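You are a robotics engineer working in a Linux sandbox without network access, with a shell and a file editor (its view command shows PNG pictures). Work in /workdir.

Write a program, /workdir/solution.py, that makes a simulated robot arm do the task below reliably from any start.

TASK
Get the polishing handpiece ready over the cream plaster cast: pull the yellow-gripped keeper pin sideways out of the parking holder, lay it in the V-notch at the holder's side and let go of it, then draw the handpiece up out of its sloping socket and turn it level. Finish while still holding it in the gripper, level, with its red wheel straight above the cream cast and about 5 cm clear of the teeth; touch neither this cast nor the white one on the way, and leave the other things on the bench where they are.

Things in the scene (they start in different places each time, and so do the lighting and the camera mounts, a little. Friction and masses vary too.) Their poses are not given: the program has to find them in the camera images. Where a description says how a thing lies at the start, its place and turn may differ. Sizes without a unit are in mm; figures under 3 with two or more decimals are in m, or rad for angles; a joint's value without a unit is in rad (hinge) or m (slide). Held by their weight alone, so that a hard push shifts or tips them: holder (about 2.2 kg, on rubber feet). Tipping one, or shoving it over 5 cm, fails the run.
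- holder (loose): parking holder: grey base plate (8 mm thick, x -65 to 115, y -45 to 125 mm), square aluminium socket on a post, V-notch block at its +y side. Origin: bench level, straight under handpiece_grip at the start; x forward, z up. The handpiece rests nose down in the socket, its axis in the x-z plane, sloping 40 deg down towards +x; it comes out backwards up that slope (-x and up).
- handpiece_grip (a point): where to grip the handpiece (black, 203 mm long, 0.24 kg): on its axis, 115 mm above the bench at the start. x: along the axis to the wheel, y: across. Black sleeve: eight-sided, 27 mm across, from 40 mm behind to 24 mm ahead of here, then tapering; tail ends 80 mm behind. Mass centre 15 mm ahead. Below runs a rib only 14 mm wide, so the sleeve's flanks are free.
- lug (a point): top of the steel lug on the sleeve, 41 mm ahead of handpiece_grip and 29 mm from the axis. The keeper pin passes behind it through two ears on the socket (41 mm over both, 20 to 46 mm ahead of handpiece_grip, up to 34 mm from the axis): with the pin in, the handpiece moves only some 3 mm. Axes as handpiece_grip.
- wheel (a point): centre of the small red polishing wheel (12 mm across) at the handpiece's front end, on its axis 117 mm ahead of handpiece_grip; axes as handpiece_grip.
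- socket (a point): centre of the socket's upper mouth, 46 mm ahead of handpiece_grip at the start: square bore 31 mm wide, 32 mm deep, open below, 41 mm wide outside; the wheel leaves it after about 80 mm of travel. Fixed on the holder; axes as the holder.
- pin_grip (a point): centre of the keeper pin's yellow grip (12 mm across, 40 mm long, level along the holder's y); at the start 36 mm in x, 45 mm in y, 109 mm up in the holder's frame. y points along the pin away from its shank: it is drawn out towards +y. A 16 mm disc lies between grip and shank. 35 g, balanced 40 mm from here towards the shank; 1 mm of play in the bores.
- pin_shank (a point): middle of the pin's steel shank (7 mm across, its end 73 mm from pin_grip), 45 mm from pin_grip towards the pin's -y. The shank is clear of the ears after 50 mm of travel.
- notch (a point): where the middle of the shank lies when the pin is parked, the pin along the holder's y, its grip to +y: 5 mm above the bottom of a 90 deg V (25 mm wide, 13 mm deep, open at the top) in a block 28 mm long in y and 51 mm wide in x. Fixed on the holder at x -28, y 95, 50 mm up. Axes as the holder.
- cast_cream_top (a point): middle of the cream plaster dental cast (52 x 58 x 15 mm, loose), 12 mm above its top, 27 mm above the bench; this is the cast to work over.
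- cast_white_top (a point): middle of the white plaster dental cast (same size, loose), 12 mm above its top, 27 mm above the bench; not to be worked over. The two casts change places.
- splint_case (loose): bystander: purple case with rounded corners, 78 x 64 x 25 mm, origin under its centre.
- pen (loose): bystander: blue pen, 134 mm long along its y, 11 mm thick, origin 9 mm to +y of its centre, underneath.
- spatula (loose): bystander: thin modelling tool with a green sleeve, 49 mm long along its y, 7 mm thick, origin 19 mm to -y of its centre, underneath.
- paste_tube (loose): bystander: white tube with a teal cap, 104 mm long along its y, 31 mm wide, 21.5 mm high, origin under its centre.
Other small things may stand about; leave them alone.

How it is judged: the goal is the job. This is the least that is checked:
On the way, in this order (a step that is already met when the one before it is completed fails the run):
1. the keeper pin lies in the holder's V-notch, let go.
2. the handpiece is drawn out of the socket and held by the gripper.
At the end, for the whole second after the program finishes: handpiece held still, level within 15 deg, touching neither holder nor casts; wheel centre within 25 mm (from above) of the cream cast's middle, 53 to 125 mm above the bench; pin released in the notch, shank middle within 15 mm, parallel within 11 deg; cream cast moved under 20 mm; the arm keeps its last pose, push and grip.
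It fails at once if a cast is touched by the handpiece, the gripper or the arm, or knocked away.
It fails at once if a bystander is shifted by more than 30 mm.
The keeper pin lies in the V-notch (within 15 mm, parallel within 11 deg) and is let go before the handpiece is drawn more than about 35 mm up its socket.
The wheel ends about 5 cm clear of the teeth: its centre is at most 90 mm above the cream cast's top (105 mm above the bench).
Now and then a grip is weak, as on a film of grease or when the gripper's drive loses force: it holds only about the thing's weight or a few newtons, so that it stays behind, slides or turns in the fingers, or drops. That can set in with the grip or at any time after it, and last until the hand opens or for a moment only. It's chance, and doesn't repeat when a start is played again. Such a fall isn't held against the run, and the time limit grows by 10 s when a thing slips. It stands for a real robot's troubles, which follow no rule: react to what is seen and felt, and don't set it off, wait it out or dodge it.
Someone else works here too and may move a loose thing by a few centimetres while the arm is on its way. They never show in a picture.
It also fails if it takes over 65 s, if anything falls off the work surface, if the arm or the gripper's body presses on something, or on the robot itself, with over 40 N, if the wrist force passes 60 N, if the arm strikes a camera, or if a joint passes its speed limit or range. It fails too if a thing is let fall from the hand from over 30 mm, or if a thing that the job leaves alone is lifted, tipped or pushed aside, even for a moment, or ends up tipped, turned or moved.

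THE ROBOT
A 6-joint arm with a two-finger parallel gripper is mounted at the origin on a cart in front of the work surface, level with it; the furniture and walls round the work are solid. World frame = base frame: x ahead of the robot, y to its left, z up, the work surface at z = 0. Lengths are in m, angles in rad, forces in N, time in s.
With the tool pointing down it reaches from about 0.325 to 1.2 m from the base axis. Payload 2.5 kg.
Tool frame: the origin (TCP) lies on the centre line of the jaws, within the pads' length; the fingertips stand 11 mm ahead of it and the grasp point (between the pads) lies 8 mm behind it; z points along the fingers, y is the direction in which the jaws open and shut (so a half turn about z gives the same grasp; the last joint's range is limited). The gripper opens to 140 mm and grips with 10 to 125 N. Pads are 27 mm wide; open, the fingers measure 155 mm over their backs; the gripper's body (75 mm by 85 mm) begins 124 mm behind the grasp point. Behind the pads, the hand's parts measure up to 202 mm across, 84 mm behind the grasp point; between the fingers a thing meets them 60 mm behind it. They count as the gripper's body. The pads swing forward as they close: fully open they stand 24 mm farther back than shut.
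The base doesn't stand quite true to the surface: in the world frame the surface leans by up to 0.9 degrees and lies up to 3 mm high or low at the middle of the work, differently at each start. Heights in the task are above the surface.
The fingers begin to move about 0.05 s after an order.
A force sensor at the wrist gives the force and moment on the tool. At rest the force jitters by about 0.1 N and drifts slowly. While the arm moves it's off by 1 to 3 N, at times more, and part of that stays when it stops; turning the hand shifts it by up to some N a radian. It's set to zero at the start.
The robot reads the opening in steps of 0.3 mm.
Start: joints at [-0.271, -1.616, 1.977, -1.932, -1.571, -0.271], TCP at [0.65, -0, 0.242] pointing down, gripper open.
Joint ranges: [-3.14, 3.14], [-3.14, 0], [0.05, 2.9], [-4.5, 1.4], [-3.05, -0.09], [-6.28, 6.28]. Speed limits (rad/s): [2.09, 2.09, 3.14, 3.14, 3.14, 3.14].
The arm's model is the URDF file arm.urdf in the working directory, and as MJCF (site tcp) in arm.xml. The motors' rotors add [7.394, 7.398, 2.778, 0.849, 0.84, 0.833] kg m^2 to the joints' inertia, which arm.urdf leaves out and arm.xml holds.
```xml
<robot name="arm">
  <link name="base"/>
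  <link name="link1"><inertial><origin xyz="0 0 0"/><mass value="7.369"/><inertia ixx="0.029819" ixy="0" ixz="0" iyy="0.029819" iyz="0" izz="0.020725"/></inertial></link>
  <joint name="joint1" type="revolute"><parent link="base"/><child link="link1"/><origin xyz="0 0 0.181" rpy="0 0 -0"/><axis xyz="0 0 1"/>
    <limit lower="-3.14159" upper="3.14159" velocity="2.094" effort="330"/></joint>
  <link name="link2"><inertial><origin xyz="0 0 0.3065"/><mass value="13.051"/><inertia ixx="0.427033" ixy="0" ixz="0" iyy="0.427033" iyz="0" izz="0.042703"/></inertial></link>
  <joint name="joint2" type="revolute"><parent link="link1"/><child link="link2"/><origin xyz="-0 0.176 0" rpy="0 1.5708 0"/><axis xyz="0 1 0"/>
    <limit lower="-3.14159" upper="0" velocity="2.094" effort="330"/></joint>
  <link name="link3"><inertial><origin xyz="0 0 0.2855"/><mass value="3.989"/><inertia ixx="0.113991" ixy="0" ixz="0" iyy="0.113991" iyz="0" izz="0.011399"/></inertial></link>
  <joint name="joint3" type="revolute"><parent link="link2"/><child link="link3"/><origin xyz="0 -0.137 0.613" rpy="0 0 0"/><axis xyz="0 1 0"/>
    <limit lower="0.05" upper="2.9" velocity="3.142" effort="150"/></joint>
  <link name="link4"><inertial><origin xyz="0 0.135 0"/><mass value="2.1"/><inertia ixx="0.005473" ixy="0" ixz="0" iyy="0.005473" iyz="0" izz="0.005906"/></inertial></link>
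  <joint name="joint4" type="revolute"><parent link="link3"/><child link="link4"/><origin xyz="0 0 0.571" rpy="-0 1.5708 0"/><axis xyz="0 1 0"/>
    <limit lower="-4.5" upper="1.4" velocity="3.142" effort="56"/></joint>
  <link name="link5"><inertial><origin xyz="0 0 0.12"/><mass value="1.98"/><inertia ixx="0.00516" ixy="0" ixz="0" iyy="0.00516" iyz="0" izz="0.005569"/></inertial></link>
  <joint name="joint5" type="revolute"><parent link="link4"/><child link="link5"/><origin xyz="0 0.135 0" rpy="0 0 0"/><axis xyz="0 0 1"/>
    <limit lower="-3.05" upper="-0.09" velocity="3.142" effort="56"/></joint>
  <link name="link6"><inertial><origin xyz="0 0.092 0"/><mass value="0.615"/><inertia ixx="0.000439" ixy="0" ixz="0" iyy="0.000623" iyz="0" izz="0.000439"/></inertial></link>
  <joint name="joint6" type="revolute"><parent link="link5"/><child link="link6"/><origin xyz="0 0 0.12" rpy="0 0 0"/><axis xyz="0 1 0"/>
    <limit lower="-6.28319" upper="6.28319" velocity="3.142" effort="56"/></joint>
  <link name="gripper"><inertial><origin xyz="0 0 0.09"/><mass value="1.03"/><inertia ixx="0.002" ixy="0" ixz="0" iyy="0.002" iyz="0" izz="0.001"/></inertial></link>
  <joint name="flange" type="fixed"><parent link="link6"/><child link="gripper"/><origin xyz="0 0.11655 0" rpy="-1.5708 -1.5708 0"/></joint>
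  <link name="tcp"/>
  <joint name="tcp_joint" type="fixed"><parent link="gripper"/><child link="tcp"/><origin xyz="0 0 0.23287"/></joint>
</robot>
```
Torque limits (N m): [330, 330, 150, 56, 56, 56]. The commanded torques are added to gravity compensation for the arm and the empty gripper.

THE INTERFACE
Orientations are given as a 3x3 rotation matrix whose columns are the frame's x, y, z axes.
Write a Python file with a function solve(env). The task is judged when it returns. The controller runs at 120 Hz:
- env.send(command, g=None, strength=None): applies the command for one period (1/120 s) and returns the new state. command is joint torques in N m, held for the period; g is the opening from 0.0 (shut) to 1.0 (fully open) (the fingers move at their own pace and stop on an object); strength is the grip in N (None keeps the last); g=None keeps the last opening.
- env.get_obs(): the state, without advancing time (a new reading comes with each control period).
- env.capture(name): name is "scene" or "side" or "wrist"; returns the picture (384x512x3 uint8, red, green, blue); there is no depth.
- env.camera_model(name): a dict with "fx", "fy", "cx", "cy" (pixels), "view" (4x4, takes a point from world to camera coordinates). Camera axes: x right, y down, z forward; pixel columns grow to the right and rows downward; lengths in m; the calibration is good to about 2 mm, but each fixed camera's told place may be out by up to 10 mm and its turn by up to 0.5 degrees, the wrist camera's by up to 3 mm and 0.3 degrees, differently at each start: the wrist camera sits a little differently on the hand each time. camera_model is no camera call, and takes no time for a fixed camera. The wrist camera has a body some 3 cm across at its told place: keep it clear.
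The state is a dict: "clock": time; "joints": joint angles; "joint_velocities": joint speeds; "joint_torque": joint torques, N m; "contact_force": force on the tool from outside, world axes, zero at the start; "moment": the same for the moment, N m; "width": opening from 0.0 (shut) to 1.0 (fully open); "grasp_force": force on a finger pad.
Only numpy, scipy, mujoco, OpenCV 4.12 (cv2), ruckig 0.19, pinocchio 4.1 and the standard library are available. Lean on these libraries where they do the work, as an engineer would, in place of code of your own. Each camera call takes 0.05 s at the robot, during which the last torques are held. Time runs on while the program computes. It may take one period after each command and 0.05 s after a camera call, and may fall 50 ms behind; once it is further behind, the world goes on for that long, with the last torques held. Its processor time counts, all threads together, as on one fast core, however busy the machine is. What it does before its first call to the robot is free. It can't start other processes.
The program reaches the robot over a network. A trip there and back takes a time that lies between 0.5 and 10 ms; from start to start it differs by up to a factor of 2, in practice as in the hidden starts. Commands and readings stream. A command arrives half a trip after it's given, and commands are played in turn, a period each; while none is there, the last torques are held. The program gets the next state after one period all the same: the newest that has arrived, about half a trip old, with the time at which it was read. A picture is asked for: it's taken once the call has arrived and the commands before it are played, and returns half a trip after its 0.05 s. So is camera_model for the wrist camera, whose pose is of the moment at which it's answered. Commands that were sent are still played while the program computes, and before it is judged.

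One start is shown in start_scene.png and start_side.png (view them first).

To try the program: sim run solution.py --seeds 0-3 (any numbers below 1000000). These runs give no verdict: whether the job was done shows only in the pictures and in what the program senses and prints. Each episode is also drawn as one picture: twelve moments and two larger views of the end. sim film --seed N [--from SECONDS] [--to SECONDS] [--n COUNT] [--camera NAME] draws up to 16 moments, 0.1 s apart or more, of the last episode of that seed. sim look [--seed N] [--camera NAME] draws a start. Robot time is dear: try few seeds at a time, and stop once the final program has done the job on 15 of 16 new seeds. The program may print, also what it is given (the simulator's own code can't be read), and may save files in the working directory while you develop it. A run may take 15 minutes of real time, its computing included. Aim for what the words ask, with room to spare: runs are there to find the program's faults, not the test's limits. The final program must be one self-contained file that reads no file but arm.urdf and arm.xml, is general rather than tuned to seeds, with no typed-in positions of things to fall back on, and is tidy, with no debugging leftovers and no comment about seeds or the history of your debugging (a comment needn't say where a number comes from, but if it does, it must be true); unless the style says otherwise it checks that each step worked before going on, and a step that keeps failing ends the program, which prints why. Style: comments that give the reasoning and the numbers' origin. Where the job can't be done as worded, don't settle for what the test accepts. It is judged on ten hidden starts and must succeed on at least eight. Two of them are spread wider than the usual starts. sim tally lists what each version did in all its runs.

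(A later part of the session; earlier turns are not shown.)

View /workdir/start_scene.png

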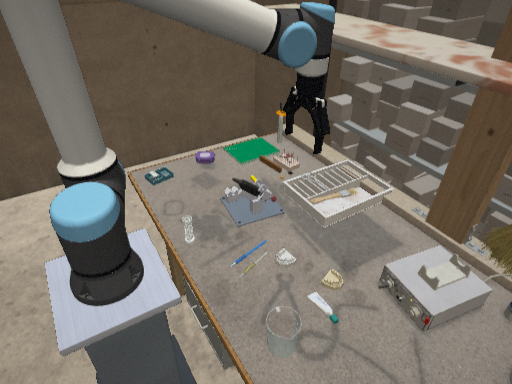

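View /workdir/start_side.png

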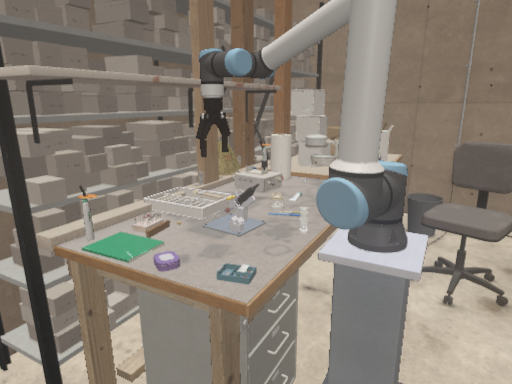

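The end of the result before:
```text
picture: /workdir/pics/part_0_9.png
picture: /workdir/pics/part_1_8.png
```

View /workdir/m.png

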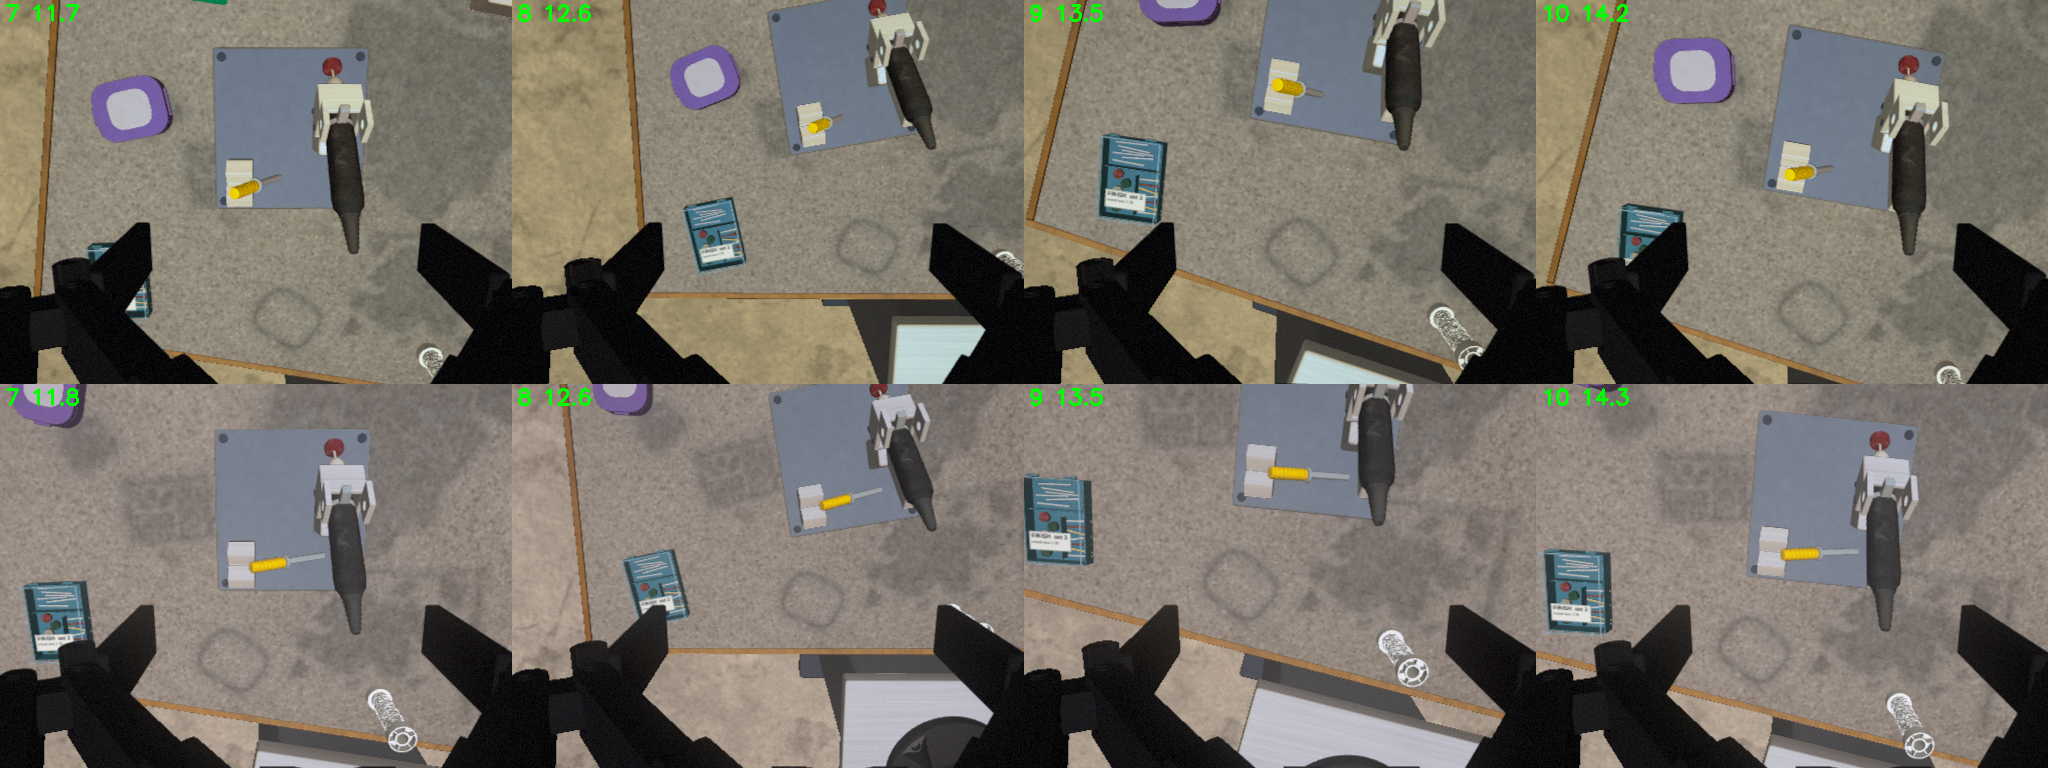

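```bash
cd /workdir; python - <<'E'
from dev.ed import edit
edit([
("SCREW_SIZE = 0.009\n","""SCREW_SIZE = 0.009
# Corners of the V block, and of a box round everything tall, the parked pin included.
BLOCK = np.array([[-0.0535, 0.081, 0], [-0.0025, 0.109, 0.058]])
TALL_PARTS = np.array([[-0.06, -0.025, 0], [0.08, 0.165, 0.135]])
"""),
("def crowding(",'''def box_distance(points, box):
    return np.linalg.norm(points - np.clip(points, *box), axis=-1)


def crowding('''),
("STROKE = 0.140  # jaw gap when fully open (task)\n","STROKE = 0.140  # jaw gap when fully open (task)\nJOINT_SPEEDS = np.array([2.09, 2.09, 3.14, 3.14, 3.14, 3.14])  # (task)\n"),
('''    def inverse(self, p, R):''','''            at, facing''','''    def inverse(self, p, R, q):
        """Joint angles for a pose close to that of `q`: two Newton steps suffice."""
        jac = np.zeros((6, 6))
        for _ in range(2):
'''),
('''        q = self.inverse(p, R)
        low, high = self.model.jnt_range.T
        if np.any(q < low + 0.02) or np.any(q > high - 0.02):
            raise Failure("the pose needed is outside the joints' range")
''','''        q = self.inverse(p, R, self.q)
'''),
('''    def move(self, p, R=None''','''    def shortest_time(self, shift, spin):
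        """The least time for a move at an even pace, with no joint over 70 % of its speed limit."""
        steps = 1 + int(np.linalg.norm(shift) / 0.04 + np.linalg.norm(spin) / 0.2)
        path = [self.q]
        for s in np.arange(1, steps + 1) / steps:
            path.append(self.inverse(self.p + s * shift, turn(s * spin) @ self.R, path[-1]))
        low, high = self.model.jnt_range.T
        if np.any(path < low + 0.03) or np.any(path > high - 0.03):
            raise Failure("a pose that is needed lies outside the joints' range")
        return steps * np.max(abs(np.diff(path, axis=0)) / (0.7 * JOINT_SPEEDS))

    def move(self, p, R=None'''),
("[min(speed / length, 1.5 / angle)]  # joints stay near 60 % of their limit","[1 / max(length / speed, angle / 1.6, self.shortest_time(shift, spin))]"),
('''brighter than the bench, nearest to `near`; or None."""''','''nearest to `near`, that is brighter than the bench
    and stands on it, not on something white; or None."""'''),
('''            if cast_sized(whole) and np.percentile(colours[rows, columns, 1], 75) > 1.03:
                found.append(places[0, 0] + CELL * np.r_[whole.centre, 0])
''','''            middle = places[0, 0] + CELL * np.r_[whole.centre, 0]
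            ring = np.rint(whole.centre + 0.045 / CELL * np.array(compass(24))[:, :2]).astype(int)
            around = colours[tuple(np.clip(ring[:, ::-1], 0, len(colours) - 1).T)]
            bench_like = (around[:, 1] < 1.2) & (abs(around[:, 1] / around[:, 2] - 1) < 0.045)
            if cast_sized(whole) and np.percentile(colours[rows, columns, 1], 75) > 1.03 and bench_like.mean() > 0.4:
                found.append(middle)
'''),
('''        """Lower the open jaws round a thing that lies loose, as far as what it lies on allows."""
        arm, R = self.arm, hand_frame(ahead)
''','''        """Lower the open jaws round a thing that lies loose, as far as what it lies on allows.
        If its front end points down the hand stays upright, so as not to lean into the holder."""
        arm, R = self.arm, hand_frame(ahead if ahead[2] > 0.15 else flat(ahead))
'''),
('''    def take_pin(self, view):''','''    def pull_pin''','''    def take_pin(self, view):
        """Grip the pin, camera on its shank side, and draw it if it is in the ears. Returns the grip's
        centre in the tool frame, where its front end was seen then, and a picture of it drawn."""
        arm, survey, gap = self.arm, self.survey, 0.04
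        offset = self.pin_offset(view, PIN_HOME)
        if offset is not None and -0.005 < offset < 0.02:
            # Pads 2 mm outboard leave more room beside the ears, and 4 mm deep keep a sagging pin.
            centre = PIN_HOME + max(offset, 0) * Y
            view = self.approach(centre + [0, 0.002, -0.004], -Y, 0, gap)
            centre = survey.world(centre)
        else:
            (a, b), views = self.locate(pin_ends, "pin")
            centre, gap = (a + b) / 2, 0.03
            shank = max((unit(b - a), unit(a - b)),
                        key=lambda d: sum(shank_contrast(v, centre, d, 0.028) for v in views))
            self.say(f"pin lies loose at {centre.round(3)}, shank towards {shank.round(2)}")

            def cost(step):  # it often leans on the V block: keep the fingertips' corners 5 mm from that
                tips = centre + step * shank - 0.011 * Z + [[-0.0135], [0], [0.0135]] * unit(flat(shank))
                return abs(step) + 10 * max(0, 0.005 - box_distance(survey.local(tips), BLOCK).min())

            self.approach_loose(centre + min(np.arange(-0.014, 0.0085, 0.001), key=cost) * shank, shank, gap)
            view = survey.look()
        held = (centre - arm.p) @ arm.R * [1, 0, 1]
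        front = self.pin_front(view, held[2])
        if front is None or not 0 < front - held[0] < PIN_GRIP_LENGTH / 2 + 0.007:
            arm.let_go(gap)
            raise Retry("it is not between the jaws")
        self.grip(PIN_FORCE, 0.012, gap)
        at = survey.local(centre)
        in_ears = np.linalg.norm((at - PIN_HOME)[[0, 2]]) < 0.025 and at[1] < PIN_FREE_Y
        return held, front, self.pull_pin(PIN_FREE_Y - at[1], held, front) if in_ears else None

'''),
('''            now = self.pin_front(survey.look(), held[2])
''','''        if not arm.lost():
            arm.move(start, speed=0.05''','''            view, holder_seen = survey.update()
            now = self.pin_front(view, held[2])
            slide = 0 if now is None else now - front
            if slide < 0.02 and not arm.lost():  # the pads still have 10 mm of the grip
                if slide > 0.003:
                    arm.move(arm.p + slide * out, speed=0.08, limit=15, soft=soft)
                return view if holder_seen and slide <= 0.003 else None
'''),
('''    def place_pin(self''','''    # ---- the handpiece''','''    def over_notch(self, held, height):
        R = hand_frame(self.survey.direction(-Y))
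        return self.survey.world(PIN_PARKED + height * Z) - R @ held, R

    def look_at_notch(self, held, gap):
        """Carry the pin to 85 mm over the notch, where even a hanging one clears the block, and look."""
        arm, survey = self.arm, self.survey
        hover, R = self.over_notch(held, 0.085)
        at = survey.local(arm.p)
        beside_notch = at[1] > 0.1 and np.linalg.norm(flat(arm.p - hover)) < 0.1 and arm.R[:, 0] @ R[:, 0] > 0.95
        height = hover[2] if beside_notch else SAFE_HEIGHT  # from elsewhere, over the holder's top
        for pose in ((flat(arm.p) + height * Z, None), (flat(hover) + height * Z, R), (hover, R)):
            arm.move(*pose, until=arm.lost)
            self.give_up_if_lost(gap)
        view, seen = survey.update()
        if not seen:  # the holder has been moved: find it again from where two screws show
            arm.move(flat(arm.p) + SAFE_HEIGHT * Z)
            arm.move(survey.world(np.array([0.025, 0.09, 0.25])))
            if not survey.update()[1]:
                raise Failure("the holder is no longer seen")
            arm.move(*self.over_notch(held, 0.085))
            view = survey.look()
        return view

    def place_pin(self, held, front, view):
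        """Set the pin in the V. The same camera estimate served for the grip, so its errors cancel."""
        arm, gap = self.arm, 0.035
        for watch in (arm.slipping, arm.lost):  # a slip felt on the way calls for one more look
            view = view or self.look_at_notch(held, gap)
            self.give_up_if_lost(gap)
            now = self.pin_front(view, held[2])
            if now is None or not -0.006 < now - front < 0.02:
                break
            centre = held + (now - front) * X
            # A level pin shows its shank's end with a contrast of 50 or more (measured); once it
            # droops by over 35 degrees, only the plain plate is seen there.
            if shank_contrast(view, arm.p + arm.R @ centre, arm.R[:, 0], 0.055) < 15:
                break
            # A pin straight from the ears is level. Any other may droop a little: it is lowered
            # from higher up, and the V levels it.
            height = 0.015 if arm.p[2] < self.over_notch(centre, 0.07)[0][2] else 0.05
            if not arm.move(*self.over_notch(centre, height), until=watch):
                view = None
                continue
            seat = self.over_notch(centre, -0.001)[0]
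            if height < 0.02 or arm.move(seat + 0.008 * Z, speed=0.08, limit=10):
                arm.move(seat, speed=0.03, limit=4)
            if arm.p[2] - seat[2] > 0.011:
                break
            self.last_held = arm.p
            arm.let_go(gap)
            return
        self.lay_down(0.03, 0.11, 0.06, gap)
        raise Retry("it hung askew in the fingers and was laid down")

'''),
('''        tall_low, tall_high = np.array([-0.06, -0.025]), np.array([0.08, 0.165])

''','\n'),
('''            body = survey.local(body)[:, :2]
            room = np.linalg.norm(body - np.clip(body, tall_low, tall_high), axis=1).min()
''','''            body = survey.local(body)
            room = box_distance(body, TALL_PARTS).min()
'''),
])
E
python - <<'E'
from dev.off import *
for f in sorted(glob.glob('dev/data/r*'))[2:9]:
    e,arm,sv=load(f); n=len(e.pics); r=[]
    vb,vf,vs=view(e,arm,sv,n-2),view(e,arm,sv,n-1),view(e,arm,sv,0)
    t=time.time();c0=S.cream_cast(vs,np.array([.5,-.1,0]),.55);t=time.time()-t; c=S.cream_cast(vb,c0,.2); h=S.half_hidden_cast(vf,c); print(c0,c,(h-c)*1e3,t)
for i in range(2,15):
    vs.image=cv2.imread(f'pics/look_{i}.png')[...,::-1].copy(); print(i,[S.cream_cast(vs,np.array(p),.55) for p in ([.5,-.1,0],[.8,0,0],[.8,-.5,0])])
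E
cat > dev/patch.py <<'E'
# fault injection: first placement is 14 mm too far in, so the pin tips off the block
_pp=Job.place_pin; _n=[0]
def _place(self,held,front,view):
    _n[0]+=1
    if _n[0]==1: held=held-0.014*X
    _pp(self,held,front,view)
Job.place_pin=_place
E
sim run dev/rec.py --seeds 8-9
```

```text
[ 0.658 -0.217  0.012] [ 0.657 -0.212  0.012] [ 1.924 -2.157  0.   ] 0.1356964111328125
[ 0.585 -0.291  0.012] [ 0.592 -0.289  0.012] [0.467 1.941 0.   ] 0.11077761650085449
[ 0.542 -0.064  0.012] [ 0.548 -0.064  0.012] [1.528 1.994 0.   ] 0.07704663276672363
[ 0.504 -0.099  0.012] [ 0.508 -0.096  0.012] [-0.772 -0.295  0.   ] 0.07657003402709961
[ 0.616 -0.247  0.012] [ 0.622 -0.254  0.012] [ 0.931 -0.214  0.   ] 0.08598613739013672
[ 0.492 -0.167  0.012] [ 0.496 -0.164  0.012] [0.499 0.401 0.   ] 0.07475137710571289
[ 0.518 -0.205  0.012] [ 0.51  -0.218  0.012] [0.475 0.109 0.   ] 0.07478189468383789
2 [array([ 0.663, -0.196,  0.012]), array([ 0.661, -0.196,  0.012]), array([ 0.662, -0.196,  0.012])]
3 [array([ 0.651, -0.207,  0.012]), array([ 0.65 , -0.207,  0.012]), array([ 0.65 , -0.207,  0.012])]
4 [array([ 0.525, -0.085,  0.012]), array([ 0.523, -0.088,  0.012]), array([ 0.523, -0.088,  0.012])]
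5 [array([ 0.568, -0.018,  0.012]), array([ 0.568, -0.018,  0.012]), array([ 0.568, -0.018,  0.012])]
6 [array([ 0.588, -0.285,  0.012]), array([ 0.588, -0.286,  0.012]), array([ 0.588, -0.285,  0.012])]
7 [array([ 0.517, -0.206,  0.012]), array([ 0.892, -0.035,  0.012]), array([ 0.517, -0.207,  0.012])]
8 [array([ 0.499, -0.14 ,  0.012]), array([ 0.499, -0.14 ,  0.012]), array([ 0.499, -0.14 ,  0.012])]
9 [array([ 0.575, -0.124,  0.012]), array([ 0.573, -0.126,  0.012]), array([ 0.573, -0.126,  0.012])]
10 [array([ 0.508, -0.383,  0.012]), array([ 0.914, -0.024,  0.012]), array([ 0.506, -0.383,  0.012])]
11 [array([ 0.645, -0.2  ,  0.012]), array([ 0.645, -0.2  ,  0.012]), array([ 0.645, -0.2  ,  0.012])]
12 [array([ 0.517, -0.264,  0.012]), array([ 0.518, -0.264,  0.012]), array([ 0.517, -0.264,  0.012])]
13 [array([ 0.679, -0.233,  0.012]), array([ 0.924, -0.036,  0.012]), array([ 0.679, -0.233,  0.012])]
14 [array([ 0.563, -0.266,  0.012]), array([ 0.921, -0.018,  0.012]), array([ 0.563, -0.266,  0.012])]
seed 8: ran (57.02 s)
  peaks (forces smoothed over 0.04 s; joint_speed as a share of its limit): {'wrist_N': 25.67, 'joint_speed': 0.56}
  printed:
      1.4 s  holder at [0.483 0.209], turned 10 deg
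     13.1 s  pin lies loose at [0.441 0.287 0.06 ], shank towards [ 0.15 -0.74 -0.66]
     25.7 s  pin: it hung askew in the fingers and was laid down
     30.4 s  pin lies loose at [0.332 0.288 0.01 ], shank towards [-0.39 -0.92 -0.11]
     42.2 s  pin lies in the notch, +1 mm along it
     46.1 s  handpiece: it slipped and was put back in the socket
     47.2 s  pin lies in the notch, +1 mm along it
     52.5 s  handpiece is clear and held
     55.6 s  wheel 2 mm from the cast's middle, 77 mm above the bench, handpiece +2 deg from level
     55.6 s  done
    /workdir/dev/data/r217549691.pkl
seed 9: stopped at 65.00 s: out of time (65.0 s)
  peaks (forces smoothed over 0.04 s; joint_speed as a share of its limit): {'wrist_N': 12.1, 'joint_speed': 0.64}
  printed:
      1.4 s  holder at [0.443 0.129], turned 9 deg
     13.1 s  pin lies loose at [0.404 0.19  0.046], shank towards [ 0.2  -0.84 -0.5 ]
     26.0 s  pin: it hung askew in the fingers and was laid down
     31.2 s  pin lies loose at [0.339 0.313 0.012], shank towards [-0.7  -0.7  -0.15]
     43.0 s  pin lies in the notch, +1 mm along it
     49.3 s  handpiece lies loose, wheel at [0.529 0.156 0.038], axis [ 0.82  0.32 -0.48]
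     55.4 s  handpiece: it did not lift
     56.5 s  pin lies in the notch, -1 mm along it
     59.7 s  handpiece lies loose, wheel at [0.531 0.153 0.038], axis [ 0.73  0.25 -0.64]
    /workdir/dev/data/r217586454.pkl
seed 8 drawn, picture: /workdir/pics/film_15_8.png
seed 9 drawn, picture: /workdir/pics/film_15_9.png
2 run
```

```bash
cd /workdir; python dev/sheet.py dev/data/r217586454.pkl 'range(9,29)'; python - <<'E'
from dev.off import *
e,arm,sv=load(sorted(glob.glob('dev/data/r*'))[2]); vs=view(e,arm,sv,0)
for i in range(2,15):
    vs.image=cv2.imread(f'pics/look_{i}.png')[...,::-1].copy(); col,pl=vs.top_down(np.array([.6,-.1,.012]),.55)
    for patch in S.blobs(S.morph(S.cream_mask(col),cv2.MORPH_OPEN,3),150,1200):
        w=S.outline(patch.pixels)
        if S.cast_sized(w):
            ring = np.rint(w.centre + 0.045 / S.CELL * np.array(S.compass(24))[:, :2]).astype(int)
            a = col[tuple(np.clip(ring[:, ::-1], 0, len(col) - 1).T)]
            c,r=w.pixels.astype(int).T
            print(i,pl[0,0,:2]+w.centre*.002,w.area,round(patch.area/w.area,2),round(w.length/w.width,2),np.percentile(col[r,c,1],75).round(2),((a[:,1]<1.2)&(abs(a[:,1]/a[:,2]-1)<.045)).mean().round(2),(a[:,1]>1.15).mean().round(2))
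E
```

View /workdir/m.png

```text
2 [ 0.658 -0.217] 962 0.95 1.24 1.3 0.96 0.0
3 [ 0.645 -0.228] 823 0.96 1.14 1.37 1.0 0.0
4 [ 0.521 -0.111] 813 0.98 1.28 1.3 1.0 0.0
5 [ 0.564 -0.044] 992 0.93 1.22 1.27 1.0 0.0
6 [ 0.585 -0.305] 931 0.94 1.32 1.25 1.0 0.0
7 [ 0.514 -0.229] 844 0.95 1.08 1.31 1.0 0.04
8 [ 0.496 -0.165] 896 0.96 1.16 1.27 1.0 0.0
9 [ 0.569 -0.149] 861 0.94 1.24 1.34 1.0 0.0
10 [ 0.504 -0.402] 919 0.95 1.1 1.29 1.0 0.0
10 [ 0.907 -0.045] 380 0.95 1.3 1.23 0.5 0.46
11 [ 0.641 -0.221] 971 0.96 1.31 1.23 0.96 0.0
12 [ 0.515 -0.285] 933 0.97 1.3 1.31 1.0 0.0
13 [ 0.674 -0.253] 850 0.96 1.11 1.35 0.96 0.0
14 [ 0.559 -0.287] 948 0.97 1.25 1.33 1.0 0.0
14 [ 0.913 -0.04 ] 352 0.94 1.31 1.26 0.5 0.5
```

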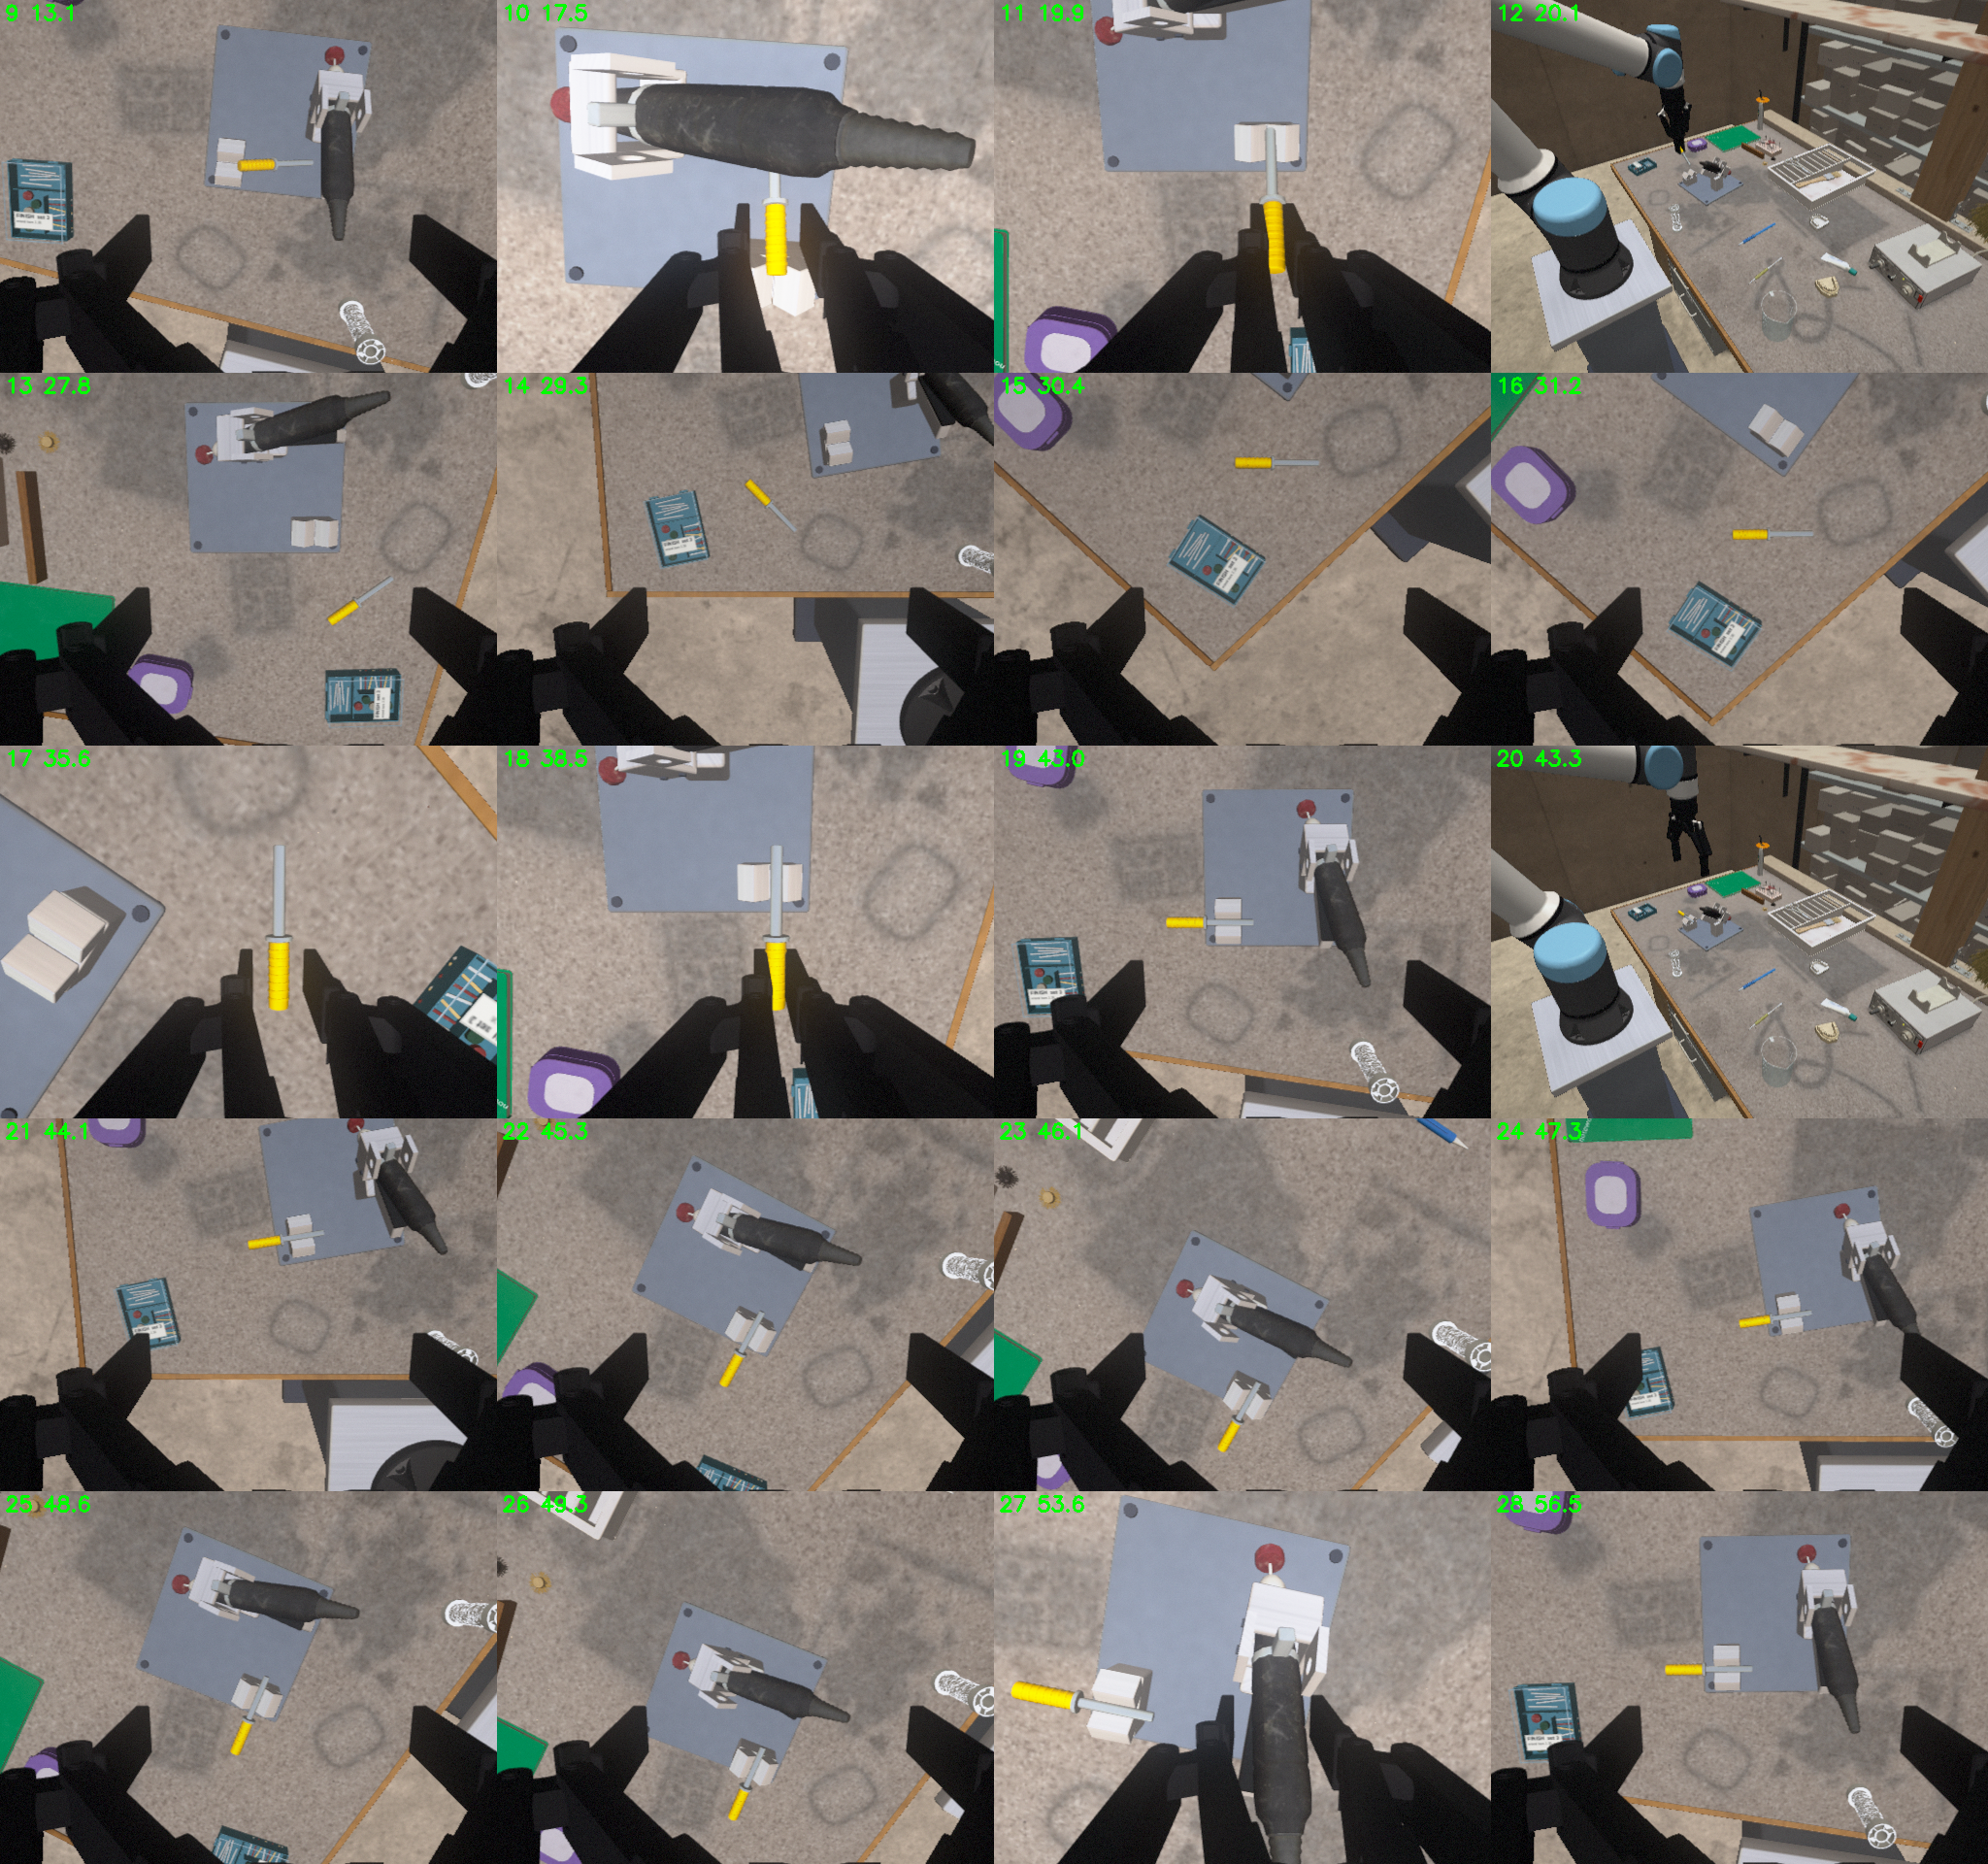

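```bash
cd /workdir; python - <<'E'
from dev.ed import edit
edit([
("# Corners of the V block, and of a box round everything tall, the parked pin included.\n","# Boxes by their corners: the V block; all that is under the parked handpiece; and everything\n# tall, the parked pin included.\n"),
("TALL_PARTS = ","UNDER_HANDPIECE = np.array([[-0.075, -0.028, -0.01], [0.105, 0.028, 0.1]])\nTALL_PARTS = "),
('''    """The middle of the cast-sized cream patch''','''    colours, places = view.top_down(flat(near) + 0.8''','''    """The middle of a cast-sized cream patch that is brighter than the bench, or None. Of several
    (a brush's bristles look alike), the one most ringed by bare bench and nearest to `near`."""
'''),
('''> 1.03 and bench_like.mean() > 0.4:
                found.append(middle)
        if found:
            return min(found, key=lambda place: np.linalg.norm(place - near))
''','''> 1.03:
                found.append((np.linalg.norm(middle - near) - bench_like.mean(), middle))
        if found:
            return min(found, key=lambda candidate: candidate[0])[1]
'''),
('''            cast = cream_cast(self.check_handpiece(), self.cast, 0.2)
            if cast is not None:''','''            cast = cream_cast(self.check_handpiece(), self.cast, 0.2)
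            if cast is not None and np.linalg.norm(cast - self.cast) < 0.12:  # it is only ever moved a few cm'''),
('''    def locate(self''','''            ends = ends_in(view)
''','''    def locate(self, ends_in, name, view):
        """Two points on the axis of a thing that lies loose, and the pictures they came from. If it
        is not in `view`, the search goes round where it was last held. The thing is then laid
        across the picture and seen from both sides, so that its slope shows too."""
        near = self.survey.world(PIN_HOME) if self.last_held is None else self.last_held
        for aside in (None, 0 * X, 0.1 * X, -0.1 * X, 0.2 * Y, -0.2 * Y, 0.2 * X):
            if aside is not None:
                self.look_over(near + aside, self.arm.R[:, 0], 0.32)
                view = self.survey.look()
'''),
('self.locate(pin_ends, "pin")','self.locate(pin_ends, "pin", view)'),
('self.locate(handpiece_ends, "handpiece")','self.locate(handpiece_ends, "handpiece", view)'),
('''        arm.move(point - 0.04 * R[:, 2], speed=0.15, limit=8)
        if not arm.move(point, speed=0.03, limit=4):
''','''        # Slowly wherever the fingers might meet the holder, and slower still near the bench.
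        by_holder = box_distance(self.survey.local(point), TALL_PARTS) < 0.05
        if not (arm.move(point - 0.02 * R[:, 2], speed=0.12 if by_holder else 0.25, limit=8)
                and arm.move(point, speed=0.03, limit=4)):
'''),
('''        survey, ahead = self.survey, X
        for attempt in range(ATTEMPTS + 1):
            view = self.overview(survey.direction(ahead))
''','''        ahead = self.survey.direction(X)  # the heading that the handpiece needs next
        for attempt in range(ATTEMPTS + 1):
            view = self.overview(ahead)
'''),
('''                    ahead = X  # the heading for the handpiece
''','''                    ahead = self.survey.direction(X)
'''),
("                    ahead = -Y\n","                    ahead = self.arm.R[:, 0]\n"),
('''            centre = survey.world(centre)
''','''            centre, shank = survey.world(centre), survey.direction(-Y)
'''),
('''        in_ears = np.linalg''','''    def pull_pin''','''        if np.linalg.norm((at - PIN_HOME)[[0, 2]]) < 0.025 and at[1] < PIN_FREE_Y:
            return held, front, self.pull_pin(PIN_FREE_Y - at[1], held, front)
        # A shank that lies under the handpiece is backed out before it is lifted.
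        rod, back = centre + np.linspace(0, PIN_REACH, 8)[:, None] * shank, np.zeros(3)
        while box_distance(survey.local(rod + back), UNDER_HANDPIECE).min() == 0:
            back -= 0.005 * unit(flat(shank))
        if back.any():
            by_block = at[0] < BLOCK[1, 0] + 0.025 and at[1] > 0
            rise = BLOCK[1, 2] + 0.016 - survey.local(arm.p)[2] if by_block else 0  # fingertips over it
            arm.move(arm.p + max(rise, 0.005) * Z, speed=0.1, limit=8)
            arm.move(arm.p + back, speed=0.1, limit=8)
        return held, front, None

'''),
("if abs(aside) < 0.012 and","if abs(aside) < 0.02 and"),
("> 0.007 * view.scale(wheel_place):","> 0.015 * view.scale(wheel_place):"),
("        if miss(back) < 0.004:\n","        if miss(back) < 0.015:  # or may lie askew, beside the rib\n"),
("arm, survey, gap = self.arm, self.survey, 0.055\n","arm, survey, gap = self.arm, self.survey, 0.065\n"),
])
E
sim run dev/rec.py --seeds 9-10
```

```text
seed 9: ran (34.37 s)
  peaks (forces smoothed over 0.04 s; joint_speed as a share of its limit): {'wrist_N': 9.51, 'joint_speed': 0.57}
  printed:
      1.4 s  holder at [0.443 0.129], turned 9 deg
     12.2 s  pin lies loose at [0.404 0.19  0.046], shank towards [ 0.2  -0.85 -0.49]
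     24.4 s  pin lies in the notch, +1 mm along it
     29.6 s  handpiece is clear and held
     33.0 s  wheel 2 mm from the cast's middle, 73 mm above the bench, handpiece +0 deg from level
     33.0 s  done
    /workdir/dev/data/r217769297.pkl
seed 10: ran (45.74 s)
  peaks (forces smoothed over 0.04 s; joint_speed as a share of its limit): {'wrist_N': 26.69, 'joint_speed': 0.57}
  printed:
      1.1 s  holder at [ 0.488 -0.025], turned -12 deg
     11.9 s  pin lies loose at [0.477 0.047 0.051], shank towards [-0.12 -0.83 -0.55]
     25.7 s  pin lies loose at [0.508 0.181 0.012], shank towards [-0.24 -0.97 -0.07]
     36.3 s  pin lies in the notch, +1 mm along it
     41.6 s  handpiece is clear and held
     44.3 s  wheel 4 mm from the cast's middle, 75 mm above the bench, handpiece +1 deg from level
     44.3 s  done
    /workdir/dev/data/r217805282.pkl
seed 9 drawn, picture: /workdir/pics/film_17_9.png
seed 10 drawn, picture: /workdir/pics/film_17_10.png
2 run
```

```bash
cd /workdir; python dev/sheet.py dev/data/r217805282.pkl 'range(8,16)'; python dev/lg.py dev/data/r217805282.pkl '[(14,22.5)]' 12
```

View /workdir/m.png

```text
14.01 [0. 0. 0.] [0. 0. 0.] [0. 0. 0.] 30.1 0.0
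14.11 [ 0. -0. 12.] [ 0.3 -0.5 -1.1] [-0.01 -0.01  0.02] 30.1 0.0
14.21 [ 0.  0. 24.] [ 0.5 -0.6 -0.4] [-0.   -0.02  0.01] 30.1 0.0
14.31 [ 0. -0. 36.] [-1.  -0.2 -1.5] [-0.02 -0.    0.01] 30.1 0.0
14.41 [-0.   0.1 48. ] [-0.1  0.7 -0.8] [-0.   -0.02 -0.  ] 30.1 0.0
14.51 [-0.  0. 60.] [-0.1 -0.3 -0.4] [-0.01 -0.02  0.  ] 30.1 0.0
14.61 [-0.  0. 72.] [-0.1 -0.7 -0.1] [ 0.01 -0.01 -0.  ] 30.1 0.0
14.71 [ 0.  0. 84.] [-0.2 -0.2 -0.3] [-0.02 -0.02 -0.01] 30.1 0.0
14.81 [-0.  0. 96.] [-0.4  0.1  0.5] [-0.02 -0.03  0.01] 30.1 0.0
14.91 [ -0.  -0. 108.] [ 0.  -0.9  0.2] [ 0.03 -0.    0.01] 30.1 0.0
15.01 [ -0.   -0.  115.8] [ 0.1 -0.8  0.8] [ 0.01 -0.02  0.  ] 30.1 0.0
15.11 [ -0.   -0.1 115.8] [ 0.1 -0.9 -0.9] [-0.01 -0.02  0.01] 30.1 0.0
15.21 [ -0.   -0.1 116.4] [-0.2 -0.3 -1.3] [-0.02 -0.04  0.  ] 30.1 0.0
15.31 [ -0.    0.  119.5] [ 0.1 -0.3 -0.4] [-0.01 -0.   -0.01] 30.1 0.0
15.41 [ -0.    0.  122.6] [-0.1 -0.8 -1. ] [0.01 0.01 0.02] 30.1 0.0
15.51 [ -0.   -0.  125.6] [-0.1 -0.7 -0.8] [-0.   -0.01  0.  ] 30.1 0.0
15.61 [ -0.    0.  128.6] [ 0.4 -0.8 -1. ] [-0.01 -0.01  0.  ] 30.1 0.0
15.71 [  0.1  -0.  131.6] [ 0.4 -0.3 -1.3] [0.01 0.01 0.01] 30.1 0.0
15.81 [ -0.    0.  134.6] [ 0.4 -0.9 -0.3] [-0.   -0.01 -0.  ] 30.1 0.0
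15.91 [  0.   -0.  135.9] [ 0.5 -0.8 -1.1] [ 0.01 -0.02 -0.  ] 30.1 0.0
16.01 [ -0.   -0.  135.8] [ 0.4 -0.6 -0.9] [-0.01 -0.02 -0.01] 30.1 0.0
16.16 [ -0.    0.  135.8] [ 0.4 -0.5 -0.8] [-0.   -0.01  0.  ] 30.1 0.0
16.26 [ -0.   -0.  135.8] [ 0.4 -0.7 -0.6] [-0.01 -0.01  0.  ] 18.1 0.0
16.36 [  0.   -0.  135.8] [ 0.4 -0.4 -0.8] [-0.03 -0.    0.  ] 13.3 18.9
16.46 [  0.   -0.  135.8] [ 0.3 -0.4 -0.7] [-0.    0.03 -0.  ] 13.3 18.9
16.56 [  0.   -0.  135.7] [ 0.2 -0.7  0.1] [0.03 0.01 0.  ] 14.9 4.5
16.66 [ -0.   -0.  130.1] [ 0.  -0.4  0.1] [ 0.01 -0.04 -0.  ] 13.0 19.8
16.76 [ -0.    0.  119.9] [-0.1 -0.8 -0.8] [ 0.   -0.02 -0.  ] 13.0 19.8
16.86 [ -0.1  -0.  110.2] [ 0.1 -0.4 -2.2] [-0.01 -0.02  0.01] 13.0 19.8
16.96 [ -0.    0.1 107.6] [ 0.4 -0.7 -0.5] [-0.01 -0.03 -0.  ] 13.0 19.8
17.06 [ -0.    0.  107.8] [ 0.6 -0.6 -0.5] [0.01 0.04 0.02] 13.0 19.8
17.16 [ -4.1   0.1 107.9] [ 1.1  0.  -0.9] [ 0.02  0.17 -0.  ] 13.0 19.8
17.26 [-14.2   0.  107.8] [-0.2 -0.2 -0.4] [ 0.02 -0.05  0.01] 13.0 19.8
17.36 [-20.2  -0.  107.8] [-1.1 -0.2 -0.6] [-0.02 -0.22  0.01] 13.0 19.8
17.46 [-20.  -0. 107.] [ 0.3 -0.7  1.6] [-0.03 -0.03 -0.  ] 13.0 19.8
17.56 [-20.  -0.  96.] [-0.7 -1.4  3. ] [-0.02 -0.02 -0.01] 13.0 19.8
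17.66 [-20.   -0.1  69.7] [0.3 1.2 2.9] [-0.   -0.01 -0.  ] 13.0 19.8
17.76 [-20.   -0.1  31.4] [ 1.   0.1 -1.8] [-0.01 -0.03  0.01] 13.0 19.8
17.86 [-20.   -0.   -2.9] [-0.6 -1.1 -2.8] [ 0.02 -0.03  0.01] 13.0 19.8
17.96 [-20.    0.  -22.4] [ 0.2 -1.1 -3.4] [ 0.   -0.02 -0.  ] 13.0 19.8
18.06 [-20.    0.1 -27.4] [-0.  -0.7 -1.1] [-0.   -0.04 -0.  ] 13.0 19.8
18.16 [-21.1  -0.  -27. ] [ 2.6 -0.6 -0.2] [-0.01  0.29 -0.  ] 13.0 19.8
18.26 [-33.2  -1.2 -27.1] [ 2.3 -0.2 -0.3] [-0.03  0.24  0.01] 13.0 19.8
18.36 [-54.2  -3.2 -27.2] [-0.8 -1.2 -0.7] [ 0.01 -0.23  0.01] 13.0 19.8
18.46 [-67.1  -4.4 -27.2] [-2.  -0.5 -0.4] [ 0.04 -0.41  0.  ] 13.0 19.8
18.56 [-68.1  -4.6 -27.2] [ 0.9 -0.5 -0.4] [-0.01  0.01 -0.  ] 13.0 19.8
18.66 [-67.9  -4.6 -23. ] [ 0.4 -0.9 -2.6] [ 0.02 -0.02  0.02] 13.0 19.8
18.76 [-67.9  -4.5  -4.2] [-0.9 -0.4 -1. ] [ 0.   -0.03  0.  ] 13.0 19.8
18.86 [-67.9  -4.3  24.1] [-1.1 -1.1  2.7] [-0.01 -0.01  0.01] 13.0 19.8
18.96 [-68.   -4.4  45.2] [ 0.  -1.1  2. ] [-0.01 -0.07 -0.  ] 13.0 19.8
19.06 [-68.   -4.7  51.4] [-0.3 -0.5  0.6] [-0.04 -0.05  0.  ] 13.0 19.8
19.16 [-67.9  -4.7  51. ] [ 0.2 -0.7 -0.4] [ 0.01 -0.04  0.02] 13.0 19.8
19.31 [-68.   -4.6  50.9] [ 0.4 -0.8 -0.4] [ 0.   -0.03  0.01] 13.0 19.8
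19.41 [-68.1  -4.6  54.4] [ 0.3 -0.7 -3.5] [ 0.02 -0.02 -0.01] 13.0 19.8
19.51 [-68.5  -4.3  70. ] [ 0.4 -0.5 -0.5] [ 0.01 -0.03  0.  ] 13.0 19.8
19.61 [-68.9  -4.2  84.3] [ 0.4 -0.4  2.3] [-0.01 -0.06  0.01] 13.0 19.8
19.71 [-68.9  -4.4  86.3] [ 0.  -0.7 -0.5] [-0.01 -0.04  0.01] 13.0 19.8
19.81 [-68.9  -4.5  86.1] [ 0.4 -0.6 -0.9] [ 0.01 -0.02 -0.01] 13.0 19.8
19.91 [-68.9  -4.4  89.9] [ 0.6 -1.1 -1.2] [ 0.   -0.02  0.02] 13.0 19.8
20.01 [-68.9  -4.3  98.1] [ 1.7 -0.4 -0.7] [-0.02  0.    0.  ] 13.0 19.6
20.11 [-68.9  -4.2 106.1] [ 0.  -0.4 -0.4] [-0.03  0.02  0.01] 13.0 19.3
20.21 [-68.9  -4.2 114.1] [-0.1 -0.4 -1.9] [-0.03 -0.06  0.  ] 13.0 19.2
20.31 [-69.   -4.2 122. ] [-1.4 -0.  -3.8] [-0.15 -0.26  0.01] 13.0 19.2
20.41 [-69.   -4.3 128.6] [-0.4 -0.3 -2. ] [-0.09 -0.14  0.01] 13.0 18.7
20.51 [-69.1  -4.3 128.9] [-0.8 -1.  -4.4] [ 0.03 -0.28  0.  ] 13.0 18.7
20.61 [-69.1  -4.4 129.3] [-0.4 -0.9 -6. ] [-0.02 -0.23  0.01] 13.0 18.7
20.71 [-69.   -4.2 132.5] [-0.9 -1.8 -3.7] [ 0.2 -0.4 -0. ] 13.0 18.2
20.81 [-69.1  -4.1 135.6] [-1.  -1.5 -2.9] [ 0.21 -0.49 -0.01] 13.0 17.7
20.91 [-69.3  -4.2 137.1] [-2.4 -1.  -4.3] [ 0.05 -0.88  0.02] 13.0 17.6
21.01 [-69.   -3.8 137.3] [ 0.3 -0.7 -0.6] [-0.03 -0.02  0.  ] 24.9 0.0
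21.11 [-68.5  -3.3 137.6] [ 0.4 -0.8 -0.9] [-0.02 -0.02  0.  ] 35.0 0.0
21.21 [-68.6  -3.5 137.5] [ 0.5 -0.7 -0.8] [-0.01 -0.01  0.01] 35.0 0.0
21.31 [-68.7  -3.7 137.3] [ 0.4 -0.6 -0.6] [-0.02 -0.02  0.01] 35.0 0.0
21.41 [-68.8  -3.8 133.8] [ 0.1 -0.2  1.5] [ 0.01 -0.01 -0.  ] 35.0 0.0
21.51 [-68.9  -4.  116.3] [ 0.1 -1.4  2.9] [-0.02 -0.02  0.01] 35.0 0.0
21.61 [-68.9  -4.1  87.8] [-1.1  0.1 -1.2] [-0.02 -0.02  0.01] 35.0 0.0
21.71 [-68.9  -4.   64.9] [-0.1 -1.1 -2.3] [ 0.   -0.01  0.01] 35.0 0.0
21.81 [-68.9  -3.9  57. ] [ 0.1 -0.7 -1.7] [-0.02 -0.01 -0.01] 35.0 0.0
21.91 [-68.9  -3.8  57. ] [ 0.4 -0.8  0.7] [-0.01 -0.01  0.02] 35.0 0.0
22.01 [-68.9  -3.9  48.4] [ 0.8 -1.3  2. ] [ 0.02 -0.02  0.01] 57.3 0.0
22.11 [-69.   -4.   24.8] [ 0.7 -0.3 -0.3] [-0.03 -0.02  0.  ] 82.3 0.0
22.21 [-68.9  -4.1  -4.6] [ 0.3 -1.  -2.5] [-0.01  0.01  0.01] 107.2 0.0
22.31 [-68.9  -4.  -23.3] [ 0.3 -0.8 -3.9] [-0.04 -0.   -0.01] 132.5 0.0
22.41 [-68.9  -3.9 -27.4] [ 0.2 -1.1 -1.3] [ 0.01 -0.02  0.  ] 140.0 0.0
```

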